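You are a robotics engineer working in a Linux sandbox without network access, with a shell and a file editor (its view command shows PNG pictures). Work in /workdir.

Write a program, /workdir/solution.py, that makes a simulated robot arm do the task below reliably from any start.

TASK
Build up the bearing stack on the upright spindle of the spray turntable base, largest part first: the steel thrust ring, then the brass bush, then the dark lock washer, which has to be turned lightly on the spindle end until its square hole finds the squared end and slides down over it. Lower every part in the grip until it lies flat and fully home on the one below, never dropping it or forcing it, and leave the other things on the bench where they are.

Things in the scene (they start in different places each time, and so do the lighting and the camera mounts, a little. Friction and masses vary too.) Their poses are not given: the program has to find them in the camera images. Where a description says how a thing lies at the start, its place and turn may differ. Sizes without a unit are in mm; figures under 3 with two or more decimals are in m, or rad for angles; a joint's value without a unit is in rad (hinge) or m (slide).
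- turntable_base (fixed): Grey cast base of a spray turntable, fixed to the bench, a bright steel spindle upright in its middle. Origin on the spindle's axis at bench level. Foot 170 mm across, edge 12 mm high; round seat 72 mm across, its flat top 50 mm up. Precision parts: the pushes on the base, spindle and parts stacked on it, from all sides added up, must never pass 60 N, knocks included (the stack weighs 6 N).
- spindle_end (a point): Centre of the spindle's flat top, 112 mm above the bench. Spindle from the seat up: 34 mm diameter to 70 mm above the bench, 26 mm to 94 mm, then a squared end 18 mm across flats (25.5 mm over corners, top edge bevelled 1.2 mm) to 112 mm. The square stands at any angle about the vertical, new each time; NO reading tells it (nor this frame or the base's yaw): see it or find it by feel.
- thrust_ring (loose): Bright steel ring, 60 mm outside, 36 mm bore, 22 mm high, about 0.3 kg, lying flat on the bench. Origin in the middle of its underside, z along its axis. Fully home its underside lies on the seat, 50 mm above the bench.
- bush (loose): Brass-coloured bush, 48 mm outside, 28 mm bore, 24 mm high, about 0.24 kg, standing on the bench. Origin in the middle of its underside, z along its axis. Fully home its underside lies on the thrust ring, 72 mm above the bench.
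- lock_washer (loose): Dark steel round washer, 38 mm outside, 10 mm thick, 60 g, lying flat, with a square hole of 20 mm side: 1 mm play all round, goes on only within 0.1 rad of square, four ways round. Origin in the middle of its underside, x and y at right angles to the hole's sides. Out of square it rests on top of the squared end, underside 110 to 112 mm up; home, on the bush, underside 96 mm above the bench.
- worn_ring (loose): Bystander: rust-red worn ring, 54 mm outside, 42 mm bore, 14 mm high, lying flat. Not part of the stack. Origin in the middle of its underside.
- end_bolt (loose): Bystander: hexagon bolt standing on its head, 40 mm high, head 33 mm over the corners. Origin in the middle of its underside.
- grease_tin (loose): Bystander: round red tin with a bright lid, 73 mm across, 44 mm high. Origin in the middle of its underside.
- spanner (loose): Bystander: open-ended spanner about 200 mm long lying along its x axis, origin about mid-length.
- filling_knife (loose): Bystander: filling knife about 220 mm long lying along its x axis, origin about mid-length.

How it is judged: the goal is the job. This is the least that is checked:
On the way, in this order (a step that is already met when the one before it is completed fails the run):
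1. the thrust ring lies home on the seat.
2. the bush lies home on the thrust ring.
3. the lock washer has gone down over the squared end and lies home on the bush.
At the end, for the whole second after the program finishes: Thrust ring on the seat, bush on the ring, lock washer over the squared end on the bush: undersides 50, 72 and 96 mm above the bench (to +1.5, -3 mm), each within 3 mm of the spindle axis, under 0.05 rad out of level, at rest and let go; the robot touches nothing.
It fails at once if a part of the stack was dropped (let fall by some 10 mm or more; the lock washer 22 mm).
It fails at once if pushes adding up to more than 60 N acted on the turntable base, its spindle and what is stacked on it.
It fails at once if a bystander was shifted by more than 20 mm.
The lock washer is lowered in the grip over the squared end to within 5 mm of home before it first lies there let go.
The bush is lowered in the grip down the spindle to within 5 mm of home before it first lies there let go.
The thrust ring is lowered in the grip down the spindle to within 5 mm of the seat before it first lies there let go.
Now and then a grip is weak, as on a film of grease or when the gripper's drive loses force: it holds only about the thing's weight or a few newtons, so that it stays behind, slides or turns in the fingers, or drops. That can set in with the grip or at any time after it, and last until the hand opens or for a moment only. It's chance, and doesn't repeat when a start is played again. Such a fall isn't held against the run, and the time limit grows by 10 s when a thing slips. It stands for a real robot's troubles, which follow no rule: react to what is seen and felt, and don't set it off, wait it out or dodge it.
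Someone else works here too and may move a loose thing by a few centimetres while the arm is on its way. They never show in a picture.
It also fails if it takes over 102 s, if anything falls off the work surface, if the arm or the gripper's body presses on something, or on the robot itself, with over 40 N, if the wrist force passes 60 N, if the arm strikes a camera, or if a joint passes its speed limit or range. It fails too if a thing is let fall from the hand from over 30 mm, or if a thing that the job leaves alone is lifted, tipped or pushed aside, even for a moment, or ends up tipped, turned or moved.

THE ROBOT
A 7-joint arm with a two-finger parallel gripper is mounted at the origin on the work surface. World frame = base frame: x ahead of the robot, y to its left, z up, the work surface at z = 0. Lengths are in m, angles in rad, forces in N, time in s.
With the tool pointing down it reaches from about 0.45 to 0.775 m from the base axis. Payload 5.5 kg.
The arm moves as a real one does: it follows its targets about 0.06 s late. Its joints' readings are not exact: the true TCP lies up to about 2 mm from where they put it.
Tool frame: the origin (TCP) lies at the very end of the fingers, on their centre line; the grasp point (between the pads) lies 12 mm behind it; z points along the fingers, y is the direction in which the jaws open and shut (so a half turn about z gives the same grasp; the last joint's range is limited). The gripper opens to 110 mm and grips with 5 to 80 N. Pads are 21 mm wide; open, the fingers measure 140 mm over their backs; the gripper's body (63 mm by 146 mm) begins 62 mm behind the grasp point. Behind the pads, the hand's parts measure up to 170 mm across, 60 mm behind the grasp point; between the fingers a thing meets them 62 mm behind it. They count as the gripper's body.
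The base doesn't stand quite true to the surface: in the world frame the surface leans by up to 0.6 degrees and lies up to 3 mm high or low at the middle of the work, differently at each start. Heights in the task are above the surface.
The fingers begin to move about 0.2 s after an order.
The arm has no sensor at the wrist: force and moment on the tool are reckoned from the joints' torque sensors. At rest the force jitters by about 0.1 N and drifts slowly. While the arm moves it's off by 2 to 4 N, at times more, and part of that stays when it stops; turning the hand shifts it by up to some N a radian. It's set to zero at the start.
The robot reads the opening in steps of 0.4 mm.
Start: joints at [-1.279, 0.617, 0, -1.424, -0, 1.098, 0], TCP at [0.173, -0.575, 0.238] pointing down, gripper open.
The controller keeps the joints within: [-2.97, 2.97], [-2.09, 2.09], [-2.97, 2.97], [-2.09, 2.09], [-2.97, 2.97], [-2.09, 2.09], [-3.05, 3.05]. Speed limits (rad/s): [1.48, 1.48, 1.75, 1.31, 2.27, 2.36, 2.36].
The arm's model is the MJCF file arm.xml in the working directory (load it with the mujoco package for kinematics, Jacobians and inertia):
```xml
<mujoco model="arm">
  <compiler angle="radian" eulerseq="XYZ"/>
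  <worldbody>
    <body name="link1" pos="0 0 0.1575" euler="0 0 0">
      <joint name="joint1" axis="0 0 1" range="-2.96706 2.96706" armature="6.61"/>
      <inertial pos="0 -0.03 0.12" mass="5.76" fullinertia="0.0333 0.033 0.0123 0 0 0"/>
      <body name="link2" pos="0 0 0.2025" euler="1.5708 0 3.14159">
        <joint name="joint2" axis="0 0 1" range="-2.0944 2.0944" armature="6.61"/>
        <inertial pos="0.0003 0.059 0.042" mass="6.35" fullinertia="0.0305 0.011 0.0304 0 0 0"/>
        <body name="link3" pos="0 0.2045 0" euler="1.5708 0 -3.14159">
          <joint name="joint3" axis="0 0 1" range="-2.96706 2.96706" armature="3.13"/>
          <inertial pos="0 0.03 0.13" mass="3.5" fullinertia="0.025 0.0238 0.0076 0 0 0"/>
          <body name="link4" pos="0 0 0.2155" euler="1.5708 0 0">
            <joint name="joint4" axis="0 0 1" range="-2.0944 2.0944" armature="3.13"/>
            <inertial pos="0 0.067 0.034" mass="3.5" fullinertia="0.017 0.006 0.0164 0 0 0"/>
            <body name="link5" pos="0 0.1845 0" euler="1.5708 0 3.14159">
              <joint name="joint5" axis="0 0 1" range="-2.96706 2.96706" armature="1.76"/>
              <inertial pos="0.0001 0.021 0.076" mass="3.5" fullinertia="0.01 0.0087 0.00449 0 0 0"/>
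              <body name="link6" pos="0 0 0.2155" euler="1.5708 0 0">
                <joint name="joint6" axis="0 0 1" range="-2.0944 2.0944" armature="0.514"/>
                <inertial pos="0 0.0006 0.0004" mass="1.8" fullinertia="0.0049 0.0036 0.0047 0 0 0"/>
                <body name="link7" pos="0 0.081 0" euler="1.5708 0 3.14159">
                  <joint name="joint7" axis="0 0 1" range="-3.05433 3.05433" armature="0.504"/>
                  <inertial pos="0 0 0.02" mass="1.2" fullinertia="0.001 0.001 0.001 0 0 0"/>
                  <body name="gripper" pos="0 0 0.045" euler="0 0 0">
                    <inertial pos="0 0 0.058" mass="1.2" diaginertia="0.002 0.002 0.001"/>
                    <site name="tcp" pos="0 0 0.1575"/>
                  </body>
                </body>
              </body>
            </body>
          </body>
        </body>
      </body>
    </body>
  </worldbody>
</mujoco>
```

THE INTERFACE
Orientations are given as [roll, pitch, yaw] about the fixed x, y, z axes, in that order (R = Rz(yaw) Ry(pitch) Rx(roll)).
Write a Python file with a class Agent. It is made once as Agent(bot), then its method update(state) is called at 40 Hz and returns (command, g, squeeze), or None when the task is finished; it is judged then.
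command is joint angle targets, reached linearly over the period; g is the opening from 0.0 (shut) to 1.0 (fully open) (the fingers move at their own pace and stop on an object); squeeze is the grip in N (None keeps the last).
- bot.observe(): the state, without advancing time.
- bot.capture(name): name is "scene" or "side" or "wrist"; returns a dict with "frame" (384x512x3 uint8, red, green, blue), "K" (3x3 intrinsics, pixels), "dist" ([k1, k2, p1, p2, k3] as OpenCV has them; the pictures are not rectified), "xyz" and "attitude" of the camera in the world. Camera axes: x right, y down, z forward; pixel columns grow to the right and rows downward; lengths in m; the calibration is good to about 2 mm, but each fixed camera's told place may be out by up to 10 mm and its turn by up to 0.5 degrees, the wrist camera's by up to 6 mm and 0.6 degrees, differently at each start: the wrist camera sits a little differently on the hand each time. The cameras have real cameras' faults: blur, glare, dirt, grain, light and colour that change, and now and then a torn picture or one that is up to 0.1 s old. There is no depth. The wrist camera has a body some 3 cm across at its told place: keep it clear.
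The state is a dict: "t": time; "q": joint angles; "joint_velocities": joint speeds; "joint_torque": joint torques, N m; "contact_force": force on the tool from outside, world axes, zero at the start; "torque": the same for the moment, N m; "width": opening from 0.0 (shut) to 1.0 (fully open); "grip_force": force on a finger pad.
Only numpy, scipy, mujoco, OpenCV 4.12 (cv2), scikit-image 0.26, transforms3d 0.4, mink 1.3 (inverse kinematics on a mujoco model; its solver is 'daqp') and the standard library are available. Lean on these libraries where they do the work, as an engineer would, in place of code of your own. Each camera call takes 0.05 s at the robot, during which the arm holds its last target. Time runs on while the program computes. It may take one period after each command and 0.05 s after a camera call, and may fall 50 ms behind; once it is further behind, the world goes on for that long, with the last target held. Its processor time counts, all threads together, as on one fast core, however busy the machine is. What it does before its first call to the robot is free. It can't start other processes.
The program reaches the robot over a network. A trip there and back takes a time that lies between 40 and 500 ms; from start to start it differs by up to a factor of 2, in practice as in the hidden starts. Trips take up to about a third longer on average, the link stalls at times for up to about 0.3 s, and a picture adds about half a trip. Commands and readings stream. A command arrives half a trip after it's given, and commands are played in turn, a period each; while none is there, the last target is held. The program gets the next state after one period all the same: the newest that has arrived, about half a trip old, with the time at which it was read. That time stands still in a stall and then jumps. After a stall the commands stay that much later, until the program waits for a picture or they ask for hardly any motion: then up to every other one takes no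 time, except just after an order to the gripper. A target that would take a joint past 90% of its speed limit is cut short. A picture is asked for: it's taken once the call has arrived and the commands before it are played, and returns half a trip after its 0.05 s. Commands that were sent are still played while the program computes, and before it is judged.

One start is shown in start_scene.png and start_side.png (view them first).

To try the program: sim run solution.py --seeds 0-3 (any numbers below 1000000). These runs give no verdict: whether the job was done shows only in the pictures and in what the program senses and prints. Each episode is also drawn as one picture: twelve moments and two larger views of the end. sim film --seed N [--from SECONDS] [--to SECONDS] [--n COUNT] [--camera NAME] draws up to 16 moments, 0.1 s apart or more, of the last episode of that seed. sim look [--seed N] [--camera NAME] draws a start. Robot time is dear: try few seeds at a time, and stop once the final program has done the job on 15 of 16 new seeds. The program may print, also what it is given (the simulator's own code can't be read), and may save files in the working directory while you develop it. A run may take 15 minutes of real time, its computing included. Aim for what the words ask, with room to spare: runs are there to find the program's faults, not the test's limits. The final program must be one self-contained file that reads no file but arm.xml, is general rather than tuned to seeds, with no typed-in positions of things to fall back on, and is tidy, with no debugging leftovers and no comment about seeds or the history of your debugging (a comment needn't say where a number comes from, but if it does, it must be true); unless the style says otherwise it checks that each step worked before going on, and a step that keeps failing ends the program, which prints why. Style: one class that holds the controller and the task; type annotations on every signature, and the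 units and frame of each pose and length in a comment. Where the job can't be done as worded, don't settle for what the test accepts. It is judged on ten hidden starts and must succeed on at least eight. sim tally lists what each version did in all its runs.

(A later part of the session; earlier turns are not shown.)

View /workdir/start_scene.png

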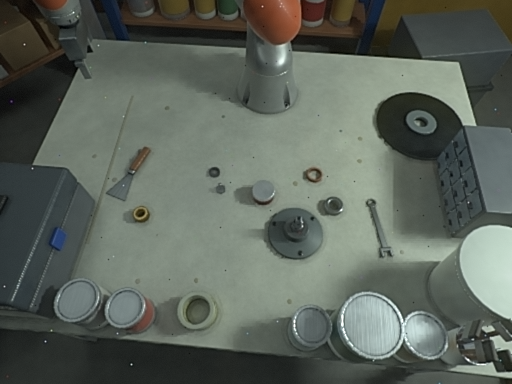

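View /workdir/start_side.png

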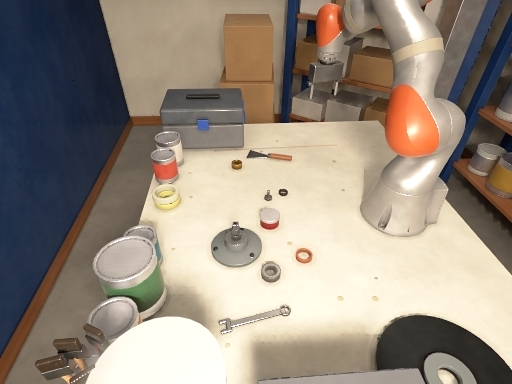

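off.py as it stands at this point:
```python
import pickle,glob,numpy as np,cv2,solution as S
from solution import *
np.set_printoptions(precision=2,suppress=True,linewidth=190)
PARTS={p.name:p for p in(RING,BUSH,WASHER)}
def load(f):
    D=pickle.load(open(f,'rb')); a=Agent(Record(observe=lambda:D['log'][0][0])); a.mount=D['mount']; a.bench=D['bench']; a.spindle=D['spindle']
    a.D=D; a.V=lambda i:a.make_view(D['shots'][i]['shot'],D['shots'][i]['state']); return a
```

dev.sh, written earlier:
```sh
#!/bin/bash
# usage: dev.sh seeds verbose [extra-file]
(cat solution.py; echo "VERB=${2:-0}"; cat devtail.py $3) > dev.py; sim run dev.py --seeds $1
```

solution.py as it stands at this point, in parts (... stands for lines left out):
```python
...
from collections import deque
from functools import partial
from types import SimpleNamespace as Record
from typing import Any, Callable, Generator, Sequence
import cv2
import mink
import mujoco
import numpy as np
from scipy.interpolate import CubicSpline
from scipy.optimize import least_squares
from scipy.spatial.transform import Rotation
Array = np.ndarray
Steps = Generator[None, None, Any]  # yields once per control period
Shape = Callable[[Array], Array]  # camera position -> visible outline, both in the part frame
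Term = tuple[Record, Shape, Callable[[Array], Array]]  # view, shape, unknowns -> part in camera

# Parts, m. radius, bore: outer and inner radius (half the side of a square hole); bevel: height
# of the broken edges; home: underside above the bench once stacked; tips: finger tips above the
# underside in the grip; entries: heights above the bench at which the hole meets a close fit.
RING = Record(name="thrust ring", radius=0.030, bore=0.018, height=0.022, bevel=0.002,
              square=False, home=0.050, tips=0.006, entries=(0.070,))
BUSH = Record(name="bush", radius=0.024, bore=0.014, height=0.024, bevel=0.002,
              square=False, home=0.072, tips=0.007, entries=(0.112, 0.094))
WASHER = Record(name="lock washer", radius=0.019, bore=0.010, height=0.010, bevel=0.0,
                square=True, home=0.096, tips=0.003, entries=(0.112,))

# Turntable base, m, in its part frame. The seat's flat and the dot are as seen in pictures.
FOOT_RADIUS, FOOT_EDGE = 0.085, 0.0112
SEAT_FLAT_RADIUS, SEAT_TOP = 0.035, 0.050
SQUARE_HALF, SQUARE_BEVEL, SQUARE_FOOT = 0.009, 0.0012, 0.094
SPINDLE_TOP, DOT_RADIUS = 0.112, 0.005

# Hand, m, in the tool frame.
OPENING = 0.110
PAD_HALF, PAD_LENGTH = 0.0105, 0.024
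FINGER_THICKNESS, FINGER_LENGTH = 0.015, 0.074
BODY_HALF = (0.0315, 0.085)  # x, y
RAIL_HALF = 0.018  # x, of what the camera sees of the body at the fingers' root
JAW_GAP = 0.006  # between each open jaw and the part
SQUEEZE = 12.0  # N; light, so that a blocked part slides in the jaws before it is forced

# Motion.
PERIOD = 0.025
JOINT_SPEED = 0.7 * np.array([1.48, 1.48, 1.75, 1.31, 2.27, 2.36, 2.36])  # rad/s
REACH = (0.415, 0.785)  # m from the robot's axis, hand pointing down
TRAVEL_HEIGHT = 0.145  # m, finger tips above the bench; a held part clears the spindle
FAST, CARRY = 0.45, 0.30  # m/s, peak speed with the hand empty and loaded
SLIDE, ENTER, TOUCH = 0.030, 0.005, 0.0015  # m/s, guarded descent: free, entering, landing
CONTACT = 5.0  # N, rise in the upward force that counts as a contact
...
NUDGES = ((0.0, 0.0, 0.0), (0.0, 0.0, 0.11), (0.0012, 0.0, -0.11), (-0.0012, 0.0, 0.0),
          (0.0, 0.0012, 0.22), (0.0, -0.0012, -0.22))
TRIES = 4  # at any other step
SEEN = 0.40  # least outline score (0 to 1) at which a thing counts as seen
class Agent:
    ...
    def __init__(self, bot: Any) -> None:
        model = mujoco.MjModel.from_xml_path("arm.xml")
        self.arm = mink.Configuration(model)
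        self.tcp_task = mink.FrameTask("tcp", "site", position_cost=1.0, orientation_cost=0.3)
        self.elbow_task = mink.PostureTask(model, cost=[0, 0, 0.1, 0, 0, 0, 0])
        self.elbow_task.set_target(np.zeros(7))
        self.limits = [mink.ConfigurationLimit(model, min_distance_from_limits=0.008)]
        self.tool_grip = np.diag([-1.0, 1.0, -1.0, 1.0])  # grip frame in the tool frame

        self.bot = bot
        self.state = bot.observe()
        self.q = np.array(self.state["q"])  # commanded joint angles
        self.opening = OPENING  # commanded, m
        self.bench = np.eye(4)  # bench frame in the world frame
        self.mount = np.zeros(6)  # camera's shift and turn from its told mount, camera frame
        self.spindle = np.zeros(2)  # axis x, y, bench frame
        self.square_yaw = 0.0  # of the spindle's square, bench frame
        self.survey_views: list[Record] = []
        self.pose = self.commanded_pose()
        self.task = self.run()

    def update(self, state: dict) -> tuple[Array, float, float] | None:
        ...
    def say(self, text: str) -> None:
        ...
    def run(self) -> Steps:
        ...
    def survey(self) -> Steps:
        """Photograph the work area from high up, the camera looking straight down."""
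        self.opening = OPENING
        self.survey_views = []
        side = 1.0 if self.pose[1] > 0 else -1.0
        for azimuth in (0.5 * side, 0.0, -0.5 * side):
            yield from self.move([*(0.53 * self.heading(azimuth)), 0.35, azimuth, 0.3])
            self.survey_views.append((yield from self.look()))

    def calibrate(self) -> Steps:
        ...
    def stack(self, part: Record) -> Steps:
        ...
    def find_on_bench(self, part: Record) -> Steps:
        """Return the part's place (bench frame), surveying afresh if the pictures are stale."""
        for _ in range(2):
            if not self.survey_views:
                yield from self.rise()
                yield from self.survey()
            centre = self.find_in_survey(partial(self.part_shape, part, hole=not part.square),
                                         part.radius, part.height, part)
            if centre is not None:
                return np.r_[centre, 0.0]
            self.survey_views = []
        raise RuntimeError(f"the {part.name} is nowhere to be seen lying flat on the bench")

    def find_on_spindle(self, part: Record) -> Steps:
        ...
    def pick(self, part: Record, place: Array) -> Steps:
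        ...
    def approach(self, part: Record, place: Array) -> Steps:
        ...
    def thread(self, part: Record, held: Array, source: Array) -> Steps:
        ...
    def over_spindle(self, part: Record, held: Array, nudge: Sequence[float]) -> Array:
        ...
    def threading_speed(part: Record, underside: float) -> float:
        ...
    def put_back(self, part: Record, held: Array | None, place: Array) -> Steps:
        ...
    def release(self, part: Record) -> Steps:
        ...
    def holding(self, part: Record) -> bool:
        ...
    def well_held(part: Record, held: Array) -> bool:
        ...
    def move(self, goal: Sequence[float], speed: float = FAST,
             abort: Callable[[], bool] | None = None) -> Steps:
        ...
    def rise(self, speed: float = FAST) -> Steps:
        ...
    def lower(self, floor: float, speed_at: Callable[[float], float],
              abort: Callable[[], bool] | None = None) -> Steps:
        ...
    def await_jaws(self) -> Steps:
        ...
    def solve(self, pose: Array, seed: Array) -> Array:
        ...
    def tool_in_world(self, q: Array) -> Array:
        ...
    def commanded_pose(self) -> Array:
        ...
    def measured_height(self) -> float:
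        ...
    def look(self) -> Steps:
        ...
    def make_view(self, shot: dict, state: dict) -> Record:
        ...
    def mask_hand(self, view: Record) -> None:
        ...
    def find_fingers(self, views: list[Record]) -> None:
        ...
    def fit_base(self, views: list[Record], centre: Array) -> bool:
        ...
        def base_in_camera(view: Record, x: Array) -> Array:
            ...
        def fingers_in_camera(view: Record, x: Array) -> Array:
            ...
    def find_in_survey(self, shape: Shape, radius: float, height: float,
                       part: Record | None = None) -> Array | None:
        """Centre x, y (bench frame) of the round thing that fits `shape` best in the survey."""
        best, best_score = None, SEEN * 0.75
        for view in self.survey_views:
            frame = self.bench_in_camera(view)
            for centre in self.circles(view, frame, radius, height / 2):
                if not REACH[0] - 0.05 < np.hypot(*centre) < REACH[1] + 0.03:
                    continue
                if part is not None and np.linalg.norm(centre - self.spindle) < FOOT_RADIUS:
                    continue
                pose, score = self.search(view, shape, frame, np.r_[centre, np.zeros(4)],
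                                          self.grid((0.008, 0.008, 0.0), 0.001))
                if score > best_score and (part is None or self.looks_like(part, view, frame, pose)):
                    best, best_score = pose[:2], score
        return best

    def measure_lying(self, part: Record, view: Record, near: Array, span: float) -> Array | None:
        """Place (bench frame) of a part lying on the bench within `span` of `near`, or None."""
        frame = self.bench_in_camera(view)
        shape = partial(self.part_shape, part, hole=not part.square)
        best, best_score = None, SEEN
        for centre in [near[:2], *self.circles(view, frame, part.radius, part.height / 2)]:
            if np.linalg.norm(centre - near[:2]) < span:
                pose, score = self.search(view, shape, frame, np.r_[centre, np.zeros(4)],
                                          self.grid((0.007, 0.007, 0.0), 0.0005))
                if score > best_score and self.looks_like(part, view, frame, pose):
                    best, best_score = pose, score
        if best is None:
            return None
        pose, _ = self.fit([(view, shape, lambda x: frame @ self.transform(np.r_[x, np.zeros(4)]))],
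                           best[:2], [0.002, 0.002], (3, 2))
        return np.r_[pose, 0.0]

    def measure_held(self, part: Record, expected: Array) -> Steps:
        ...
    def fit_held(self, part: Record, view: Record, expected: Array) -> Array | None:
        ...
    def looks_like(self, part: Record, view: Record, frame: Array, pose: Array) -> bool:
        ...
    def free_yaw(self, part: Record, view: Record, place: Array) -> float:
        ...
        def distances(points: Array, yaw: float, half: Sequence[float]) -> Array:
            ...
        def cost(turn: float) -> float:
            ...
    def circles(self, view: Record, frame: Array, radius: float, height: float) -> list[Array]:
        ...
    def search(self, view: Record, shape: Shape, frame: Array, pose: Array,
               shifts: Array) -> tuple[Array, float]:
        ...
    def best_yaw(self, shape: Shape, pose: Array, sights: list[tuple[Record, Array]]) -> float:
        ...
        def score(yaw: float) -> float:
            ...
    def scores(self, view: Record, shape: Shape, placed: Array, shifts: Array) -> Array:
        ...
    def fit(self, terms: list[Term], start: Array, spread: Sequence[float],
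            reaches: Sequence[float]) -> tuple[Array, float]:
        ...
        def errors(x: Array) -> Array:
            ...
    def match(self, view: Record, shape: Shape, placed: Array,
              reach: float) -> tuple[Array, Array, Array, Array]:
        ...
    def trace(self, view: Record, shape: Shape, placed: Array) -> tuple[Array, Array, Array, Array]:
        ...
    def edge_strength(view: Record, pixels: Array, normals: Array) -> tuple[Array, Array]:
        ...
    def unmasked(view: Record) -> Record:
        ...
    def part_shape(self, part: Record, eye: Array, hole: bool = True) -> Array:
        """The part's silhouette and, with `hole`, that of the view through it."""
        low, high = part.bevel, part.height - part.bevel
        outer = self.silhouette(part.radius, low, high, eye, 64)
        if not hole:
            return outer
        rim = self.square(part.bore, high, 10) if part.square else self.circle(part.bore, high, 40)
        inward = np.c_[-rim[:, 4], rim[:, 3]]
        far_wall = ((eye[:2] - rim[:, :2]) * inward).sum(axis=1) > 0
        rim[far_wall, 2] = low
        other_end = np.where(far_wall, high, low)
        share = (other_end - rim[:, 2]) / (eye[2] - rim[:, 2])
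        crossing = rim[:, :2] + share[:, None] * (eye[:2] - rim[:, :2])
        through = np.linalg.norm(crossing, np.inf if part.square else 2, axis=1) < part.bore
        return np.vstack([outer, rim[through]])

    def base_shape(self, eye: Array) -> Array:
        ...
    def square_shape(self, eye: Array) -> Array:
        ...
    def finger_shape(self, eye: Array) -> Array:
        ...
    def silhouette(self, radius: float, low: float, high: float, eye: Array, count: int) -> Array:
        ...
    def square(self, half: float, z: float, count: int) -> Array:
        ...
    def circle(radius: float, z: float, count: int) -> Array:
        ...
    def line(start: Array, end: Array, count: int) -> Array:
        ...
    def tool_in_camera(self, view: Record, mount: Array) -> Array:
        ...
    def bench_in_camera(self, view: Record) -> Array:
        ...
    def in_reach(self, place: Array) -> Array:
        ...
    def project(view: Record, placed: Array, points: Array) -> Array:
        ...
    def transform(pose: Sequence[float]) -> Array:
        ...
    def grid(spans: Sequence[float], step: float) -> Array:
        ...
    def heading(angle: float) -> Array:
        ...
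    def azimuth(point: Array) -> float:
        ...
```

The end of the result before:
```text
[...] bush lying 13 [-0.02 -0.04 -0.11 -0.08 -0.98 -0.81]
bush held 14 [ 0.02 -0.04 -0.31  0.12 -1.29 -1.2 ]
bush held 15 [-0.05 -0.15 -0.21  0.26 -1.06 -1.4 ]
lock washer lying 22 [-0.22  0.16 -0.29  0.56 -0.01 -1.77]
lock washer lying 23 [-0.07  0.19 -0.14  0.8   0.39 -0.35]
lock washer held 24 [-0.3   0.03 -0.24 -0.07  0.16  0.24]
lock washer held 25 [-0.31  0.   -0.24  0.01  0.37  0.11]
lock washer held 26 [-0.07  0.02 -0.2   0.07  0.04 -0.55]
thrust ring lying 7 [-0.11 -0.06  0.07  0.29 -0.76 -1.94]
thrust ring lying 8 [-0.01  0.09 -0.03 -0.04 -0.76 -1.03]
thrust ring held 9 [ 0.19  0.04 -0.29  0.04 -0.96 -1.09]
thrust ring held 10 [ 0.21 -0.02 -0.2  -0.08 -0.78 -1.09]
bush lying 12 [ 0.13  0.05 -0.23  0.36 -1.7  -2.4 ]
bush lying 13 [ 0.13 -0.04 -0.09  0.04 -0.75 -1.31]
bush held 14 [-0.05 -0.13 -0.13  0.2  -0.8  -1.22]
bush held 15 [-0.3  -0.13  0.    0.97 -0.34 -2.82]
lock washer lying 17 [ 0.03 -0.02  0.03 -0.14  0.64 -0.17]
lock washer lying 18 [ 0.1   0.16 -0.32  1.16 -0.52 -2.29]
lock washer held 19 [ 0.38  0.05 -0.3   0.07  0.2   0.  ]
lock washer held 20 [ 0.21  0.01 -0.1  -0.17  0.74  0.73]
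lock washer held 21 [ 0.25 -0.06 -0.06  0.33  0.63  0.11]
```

```bash
cd /workdir; python - <<'E'
s=open('solution.py').read()
s=s.replace("height=0.022, bevel=0.002","height=0.022, bevel=0.001").replace("height=0.024, bevel=0.002","height=0.024, bevel=0.001").replace("height=0.010, bevel=0.0,","height=0.010, bevel=0.0003,")
s=s.replace("self.silhouette(part.radius, low, high, eye, 64)","self.silhouette(part.radius - RIM_LOSS, low, high, eye, 64)")
s=s.replace("\n# Turntable base, m","RIM_LOSS = 0.0002  # m by which a part's outer radius shows smaller in pictures\n\n# Turntable base, m")
open('solution.py','w').write(s)
E
python - <<'E'
from off import *
for f in glob.glob('data/r_*'):
  a=load(f)
  for i,s in enumerate(a.D['shots']):
    c=s.get('call')
    if c and c[0]=='held': print(c[1],i,a.fit_held(PARTS[c[1]],a.V(i),c[2])*1e3)
  for n0,n1,r in a.D['ev']:
    if r: print(np.array([l[0]['contact_force'][2] for l in a.D['log'][n1-14:n1+24]]).round(1))
E
```

```text
thrust ring 9 [ -0.01  -0.05 -10.01  -0.27   0.75  -0.29]
thrust ring 10 [ 0.14 -0.12 -9.87  0.26 -3.08 -1.9 ]
bush 14 [ 0.07 -0.02 -6.8  -0.33  2.49  1.13]
bush 15 [ 0.05 -0.15 -6.82 -0.16  1.95 -5.44]
lock washer 24 [  -0.26    0.08   -2.94   -0.48   -8.11 1417.59]
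lock washer 25 [  -0.62   -0.04   -3.56    0.2     2.61 1423.23]
lock washer 26 [  -0.35   -0.08   -3.08    0.82    0.43 1440.06]
[-1.9 -2.  -2.  -2.  -2.  -2.  -2.  -2.3 -2.1 -2.  -1.4  0.4  2.7  3.1  4.2  5.6  6.4  7.4  9.   9.8 10.4 10.7 10.3 10.2 10.1 10.2 10.   0.4  0.5  0.6  0.7  0.7  0.7  0.7  0.7  0.7  0.8
  0.8]
[-1.2 -1.1 -0.9 -0.8 -0.9 -0.9 -0.9 -0.9 -0.9 -0.9 -0.9  2.6  2.6  2.5  4.2  7.4 10.3 10.8 10.  11.4 13.1 13.6 13.5 13.  12.9 12.9 12.9 12.9  1.   1.4  1.2  1.4  1.4  1.3  1.4  1.4  1.4
  1.4]
thrust ring 9 [-0.02  0.01 -6.4   0.19  1.22 -0.47]
thrust ring 10 [ 0.21 -0.   -6.18  0.39 -7.53 21.25]
bush 14 [-0.15 -0.11 -7.15 -0.02  3.78  0.23]
bush 15 [ 0.19 -0.04 -6.78 -0.12 -0.12  4.51]
lock washer 19 [  0.2    0.04  -3.3    0.    -3.12 664.69]
lock washer 20 [ -0.13  -0.06  -3.68   0.65   4.45 657.45]
lock washer 21 [ -0.32  -0.07  -4.01   0.74  20.04 638.9 ]
[-2.5 -2.5 -2.4 -2.2 -2.3 -2.4 -2.4 -2.5 -2.6 -2.5 -0.9  0.   0.9  1.8  2.8  3.9  4.8  5.5  6.4  7.   7.9  8.9  8.7  8.6  8.5  8.4  8.4  8.4 -0.1  0.1 -0.3 -0.3 -0.2 -0.2 -0.3 -0.3 -0.3
 -0.2]
[-2.9 -3.1 -3.1 -3.  -2.7 -2.8 -2.7 -2.9 -2.7 -2.8 -0.5  0.6  1.3  1.6  2.6  3.6  4.6  6.3  6.7  6.9  6.5  6.3  6.3  6.2  6.1  6.1  6.2  6.1 -0.2 -1.2 -1.2 -1.  -1.1 -1.  -1.  -1.  -0.9
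 -0.9]
```

```bash
cd /workdir; python - <<'E'
s=open('solution.py').read()
s=s.replace("SQUEEZE = 12.0","SQUEEZE = 16.0")
s=s.replace("""        self.survey_views: list[Record] = []
""","""        self.survey_views: list[Record] = []
        self.identified: list[Array] = []  # x, y (bench frame) of the parts found in these views
        self.grip_yaw = 0.0  # hand yaw of the last grip on the bench, bench frame
""")
s=s.replace("""        self.survey_views = []
        side =""","""        self.survey_views, self.identified = [], []
        side =""")
s=s.replace("""            if centre is not None:
                return""","""            if centre is not None:
                self.identified.append(centre)
                return""")
s=s.replace("""                pose, score = self.search(view, shape, frame, np.r_[centre, np.zeros(4)],
                                          self.grid((0.008""","""                if any(np.linalg.norm(centre - other) < RING.radius for other in self.identified):
                    continue
                pose, score = self.search(view, shape, frame, np.r_[centre, np.zeros(4)],
                                          self.grid((0.008""")
open('solution.py','w').write(s)
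E
./dev.sh 3-10 0
```

```text
seed 3: stopped at 102.01 s: out of time (102.01 s, 2.56 s of it while the program computed)
  peaks (forces smoothed over 0.04 s; joint_speed as a share of its limit): {'wrist_N': 14.73, 'joint_speed': 0.7}; upsets: ['thrust_ring was moved 25 mm at 7.1 s']
  printed:
     10.4 s    base True share 0.81 mount [-0.6   0.06  4.22  3.76  4.81  2.8 ] xy [534.26 -11.02] sq 1.040 id 5342
     17.3 s  the thrust ring is not where it was
     39.0 s  the thrust ring is not where it was
     60.4 s  the thrust ring is not where it was
     84.2 s  the thrust ring is not where it was
seed 4: ran (59.65 s, 1.13 s of it while the program computed)
  peaks (forces smoothed over 0.04 s; joint_speed as a share of its limit): {'wrist_N': 11.25, 'joint_speed': 0.7}
  printed:
     10.3 s    base True share 0.81 mount [ 0.16  2.89 -2.42  4.35  1.09  6.64] xy [626.95 -34.74] sq 1.080 id 6269
     17.6 s    [9] held [ 0.12  0.02 -6.1  -0.13 -2.15 -0.29] share 0.85
     20.2 s    [10] held [ 0.15 -0.06 -5.99 -0.02 -3.82  0.3 ] share 0.80
     25.4 s    lower touched True at 1.48 above floor; F range [4.34 3.61 5.48]
     27.1 s  the thrust ring is home
     33.4 s    [14] held [-0.3  -0.04 -7.37 -0.15  4.19  1.59] share 1.00
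     36.1 s    [15] held [-0.49  0.08 -7.65 -0.5   6.38  6.84] share 0.95
     41.9 s    lower touched True at 0.96 above floor; F range [2.7  3.66 7.64]
     43.6 s  the bush is home
     50.2 s    [19] held [ -0.41  -0.05  -3.41  -0.15  -0.29 961.78] share 0.99
     52.6 s    [20] held [ -0.37   0.01  -3.35  -0.22   1.88 964.19] share 0.91
     56.6 s    lower touched True at 1.22 above floor; F range [4.04 3.72 5.72]
     58.2 s  the lock washer is home
     58.2 s  the stack is complete
seed 5: ran (60.29 s, 1.12 s of it while the program computed)
  peaks (forces smoothed over 0.04 s; joint_speed as a share of its limit): {'wrist_N': 9.6, 'joint_speed': 0.69}
  printed:
     10.1 s    base True share 0.84 mount [-1.4   4.72  0.43  0.7   0.23 -3.73] xy [621.18 136.35] sq 0.536 id 6211
     17.6 s    [9] held [-0.1  -0.05 -6.46 -0.15 -0.18 -0.6 ] share 0.86
     20.4 s    [10] held [-0.21 -0.03 -6.44  0.02 -0.77 -0.13] share 0.78
     25.6 s    lower touched True at 1.29 above floor; F range [3.57 3.51 5.45]
     27.3 s  the thrust ring is home
     34.7 s    [14] held [-0.27 -0.03 -7.1   0.23  0.66 -0.53] share 0.90
     37.9 s    [15] held [-0.68  0.07 -7.72  0.46  4.77 -2.96] share 0.88
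     43.4 s    lower touched True at 1.06 above floor; F range [3.34 2.49 5.89]
     45.1 s  the bush is home
     50.9 s    [19] held [   0.08   -0.01   -2.84    0.29   -1.84 1342.47] share 0.99
     53.0 s    [20] held [   0.05    0.08   -2.97    0.57   -4.67 1331.9 ] share 0.80
     56.9 s    lower touched True at 1.44 above floor; F range [2.28 2.09 5.79]
     58.9 s  the lock washer is home
     58.9 s  the stack is complete
seed 6: ran (57.66 s, 1.25 s of it while the program computed)
  peaks (forces smoothed over 0.04 s; joint_speed as a share of its limit): {'wrist_N': 12.03, 'joint_speed': 0.7}
  printed:
      9.9 s    base True share 0.87 mount [-1.81 -0.89  5.71  4.26  2.24  4.52] xy [570.26 -26.71] sq 0.552 id 5702
     16.7 s    [9] held [-0.11 -0.04 -6.12  0.89  5.06 -7.16] share 0.83
     18.9 s    [10] held [ 0.05 -0.15 -5.94  0.8  -5.82 -8.46] share 0.86
     24.1 s    lower touched True at 1.53 above floor; F range [3.35 4.05 8.13]
     25.7 s  the thrust ring is home
     32.6 s    [14] held [-0.15 -0.03 -6.88  0.13 -1.51 -0.07] share 0.93
     35.5 s    [15] held [-0.54 -0.04 -9.79  0.21  8.63 -1.74] share 0.95
     41.2 s    lower touched True at 1.02 above floor; F range [4.78 3.63 6.63]
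     42.8 s  the bush is home
     48.6 s    [19] held [ -0.68  -0.04  -3.83  -0.07   6.94 374.31] share 0.88
     50.5 s    [20] held [ -0.62  -0.04  -3.96  -0.18  -1.24 361.45] share 0.95
     54.7 s    lower touched True at 0.66 above floor; F range [3.51 2.59 7.61]
     56.2 s  the lock washer is home
     56.2 s  the stack is complete
seed 7: ran (71.32 s, 1.2 s of it while the program computed)
  peaks (forces smoothed over 0.04 s; joint_speed as a share of its limit): {'wrist_N': 10.23, 'joint_speed': 0.69}
  printed:
     10.3 s    base True share 0.85 mount [ 2.55  0.36  2.87  7.17 -3.28  6.34] xy [602.1  155.45] sq 0.824 id 6020
     17.9 s    [9] held [-0.06  0.01 -6.16 -0.22  2.11  0.87] share 0.95
     20.4 s    [10] held [-0.02 -0.13 -6.17  0.2  -3.6   4.78] share 0.91
     25.8 s    lower touched True at 1.18 above floor; F range [3.92 3.79 9.34]
     27.7 s  the thrust ring is home
     34.6 s    [14] held [-0.62 -0.06 -7.99  0.11  4.68 -1.22] share 1.00
     37.7 s    [15] held [-0.53 -0.05 -7.96  0.19  3.4  -2.24] share 0.90
     43.3 s    lower touched True at 1.07 above floor; F range [4.02 3.3  4.77]
     45.4 s  the bush is home
     52.2 s  the lock washer is not held properly
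     59.7 s    [21] held [  -0.62   -0.06   -4.08   -0.19   -2.21 1509.95] share 0.99
     63.6 s    [22] held [  -0.77    0.09   -4.39   -0.36   -4.   1508.08] share 0.88
     67.7 s    lower touched True at 0.75 above floor; F range [4.98 1.97 5.54]
     69.9 s  the lock washer is home
     69.9 s  the stack is complete
seed 8: ran (66.32 s, 1.18 s of it while the program computed)
  peaks (forces smoothed over 0.04 s; joint_speed as a share of its limit): {'wrist_N': 8.77, 'joint_speed': 0.69}; upsets: ['thrust_ring was moved 16 mm at 10.6 s']
  printed:
     10.0 s    base True share 0.90 mount [ 2.55 -1.46  2.54  2.75 -3.27 -5.06] xy [633.95  39.55] sq 1.056 id 6339
     17.0 s    [9] held [  0.02  -0.04  -7.09   0.27   7.17 -31.69] share 0.85
     19.4 s    [10] held [  0.04  -0.15  -7.04   0.17  -3.68 -32.43] share 0.94
     24.6 s    lower touched True at 1.64 above floor; F range [3.23 3.57 5.96]
     26.3 s  the thrust ring is home
     33.4 s    [14] held [-0.01  0.03 -7.05  0.08  3.5  -0.74] share 0.93
     36.0 s    [15] held [-0.13 -0.05 -7.28  0.02  4.07 -0.49] share 0.96
     41.7 s    lower touched True at 1.00 above floor; F range [2.8  3.74 5.55]
     43.4 s  the bush is home
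     49.4 s  the lock washer is not held properly
     56.8 s    [21] held [ -0.3   -0.04  -3.62  -0.35  -4.83 993.69] share 1.00
     59.4 s    [22] held [  -0.51   -0.01   -3.9    -0.22   -1.78 1003.59] share 0.95
     63.3 s    lower touched True at 1.05 above floor; F range [2.45 2.47 6.04]
     64.9 s  the lock washer is home
     64.9 s  the stack is complete
seed 9: ran (68.24 s, 1.21 s of it while the program computed)
  peaks (forces smoothed over 0.04 s; joint_speed as a share of its limit): {'wrist_N': 11.1, 'joint_speed': 0.7}; upsets: ['thrust_ring was moved 22 mm at 11.4 s']
  printed:
     10.3 s    base True share 0.87 mount [-2.08 -1.24  3.44 -5.29 -0.94  0.72] xy [532.72 -98.06] sq 0.800 id 5327
     17.4 s    [9] held [ 0.21  0.1  -5.85 -0.42 -1.84 -1.79] share 0.96
     20.0 s    [10] held [ 0.01 -0.11 -6.03  0.18 -2.69 -0.02] share 0.85
     25.5 s    lower touched True at 1.10 above floor; F range [2.87 3.42 7.26]
     27.2 s  the thrust ring is home
     33.4 s  the bush is not held properly
     40.0 s    [16] held [-0.09 -0.05 -7.14 -0.64  1.82  1.34] share 1.00
     43.4 s    [17] held [-0.3  -0.14 -7.38 -0.73  4.08  1.92] share 0.97
     49.1 s    lower touched True at 0.81 above floor; F range [3.81 3.01 7.59]
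     50.7 s  the bush is home
     58.3 s    [21] held [  0.05   0.19  -2.87  -0.45  -9.98 993.98] share 0.99
     61.0 s    [22] held [ -0.55  -0.01  -3.9   -0.49  -0.74 988.41] share 0.96
     65.2 s    lower touched True at 0.68 above floor; F range [3.52 3.29 6.54]
     66.8 s  the lock washer is home
     66.8 s  the stack is complete
seed 10: ran (84.8 s, 1.41 s of it while the program computed)
  peaks (forces smoothed over 0.04 s; joint_speed as a share of its limit): {'wrist_N': 13.46, 'joint_speed': 0.7}
  printed:
     10.8 s    base True share 0.83 mount [ 3.36 -2.43 -1.96  1.35  4.91  4.58] xy [604.36 -38.95] sq 1.032 id 6043
     22.0 s  the thrust ring is not held properly
     30.4 s  the thrust ring is not where it was
     41.1 s    [20] held [-0.26  0.02 -6.55  0.01  1.34  0.32] share 0.98
     43.8 s    [21] held [-0.04  0.07 -6.28  0.03 -3.22  0.64] share 0.89
     49.1 s    lower touched True at 1.50 above floor; F range [3.31 3.13 6.18]
     50.9 s  the thrust ring is home
     57.3 s    [25] held [-0.21 -0.01 -7.35 -0.1   2.09  0.47] share 1.00
     59.4 s    [26] held [-0.22  0.04 -7.33 -0.25  2.14  1.22] share 0.95
     64.9 s    lower touched True at 1.30 above floor; F range [3.43 4.79 9.  ]
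     66.6 s  the bush is home
     74.2 s    [30] held [   0.24    0.09   -2.65    0.3    -4.36 1136.66] share 1.00
     77.4 s    [31] held [  -0.23   -0.07   -3.41    0.28    7.7  1130.4 ] share 0.98
     81.6 s    lower touched True at 0.75 above floor; F range [3.95 3.31 7.42]
     83.3 s  the lock washer is home
     83.3 s  the stack is complete
seed 3 drawn, picture: /workdir/pics/film_14_3.png
seed 4 drawn, picture: /workdir/pics/film_14_4.png
seed 5 drawn, picture: /workdir/pics/film_14_5.png
seed 6 drawn, picture: /workdir/pics/film_14_6.png
seed 7 drawn, picture: /workdir/pics/film_14_7.png
seed 8 drawn, picture: /workdir/pics/film_14_8.png
seed 9 drawn, picture: /workdir/pics/film_14_9.png
seed 10 drawn, picture: /workdir/pics/film_14_10.png
8 run
```

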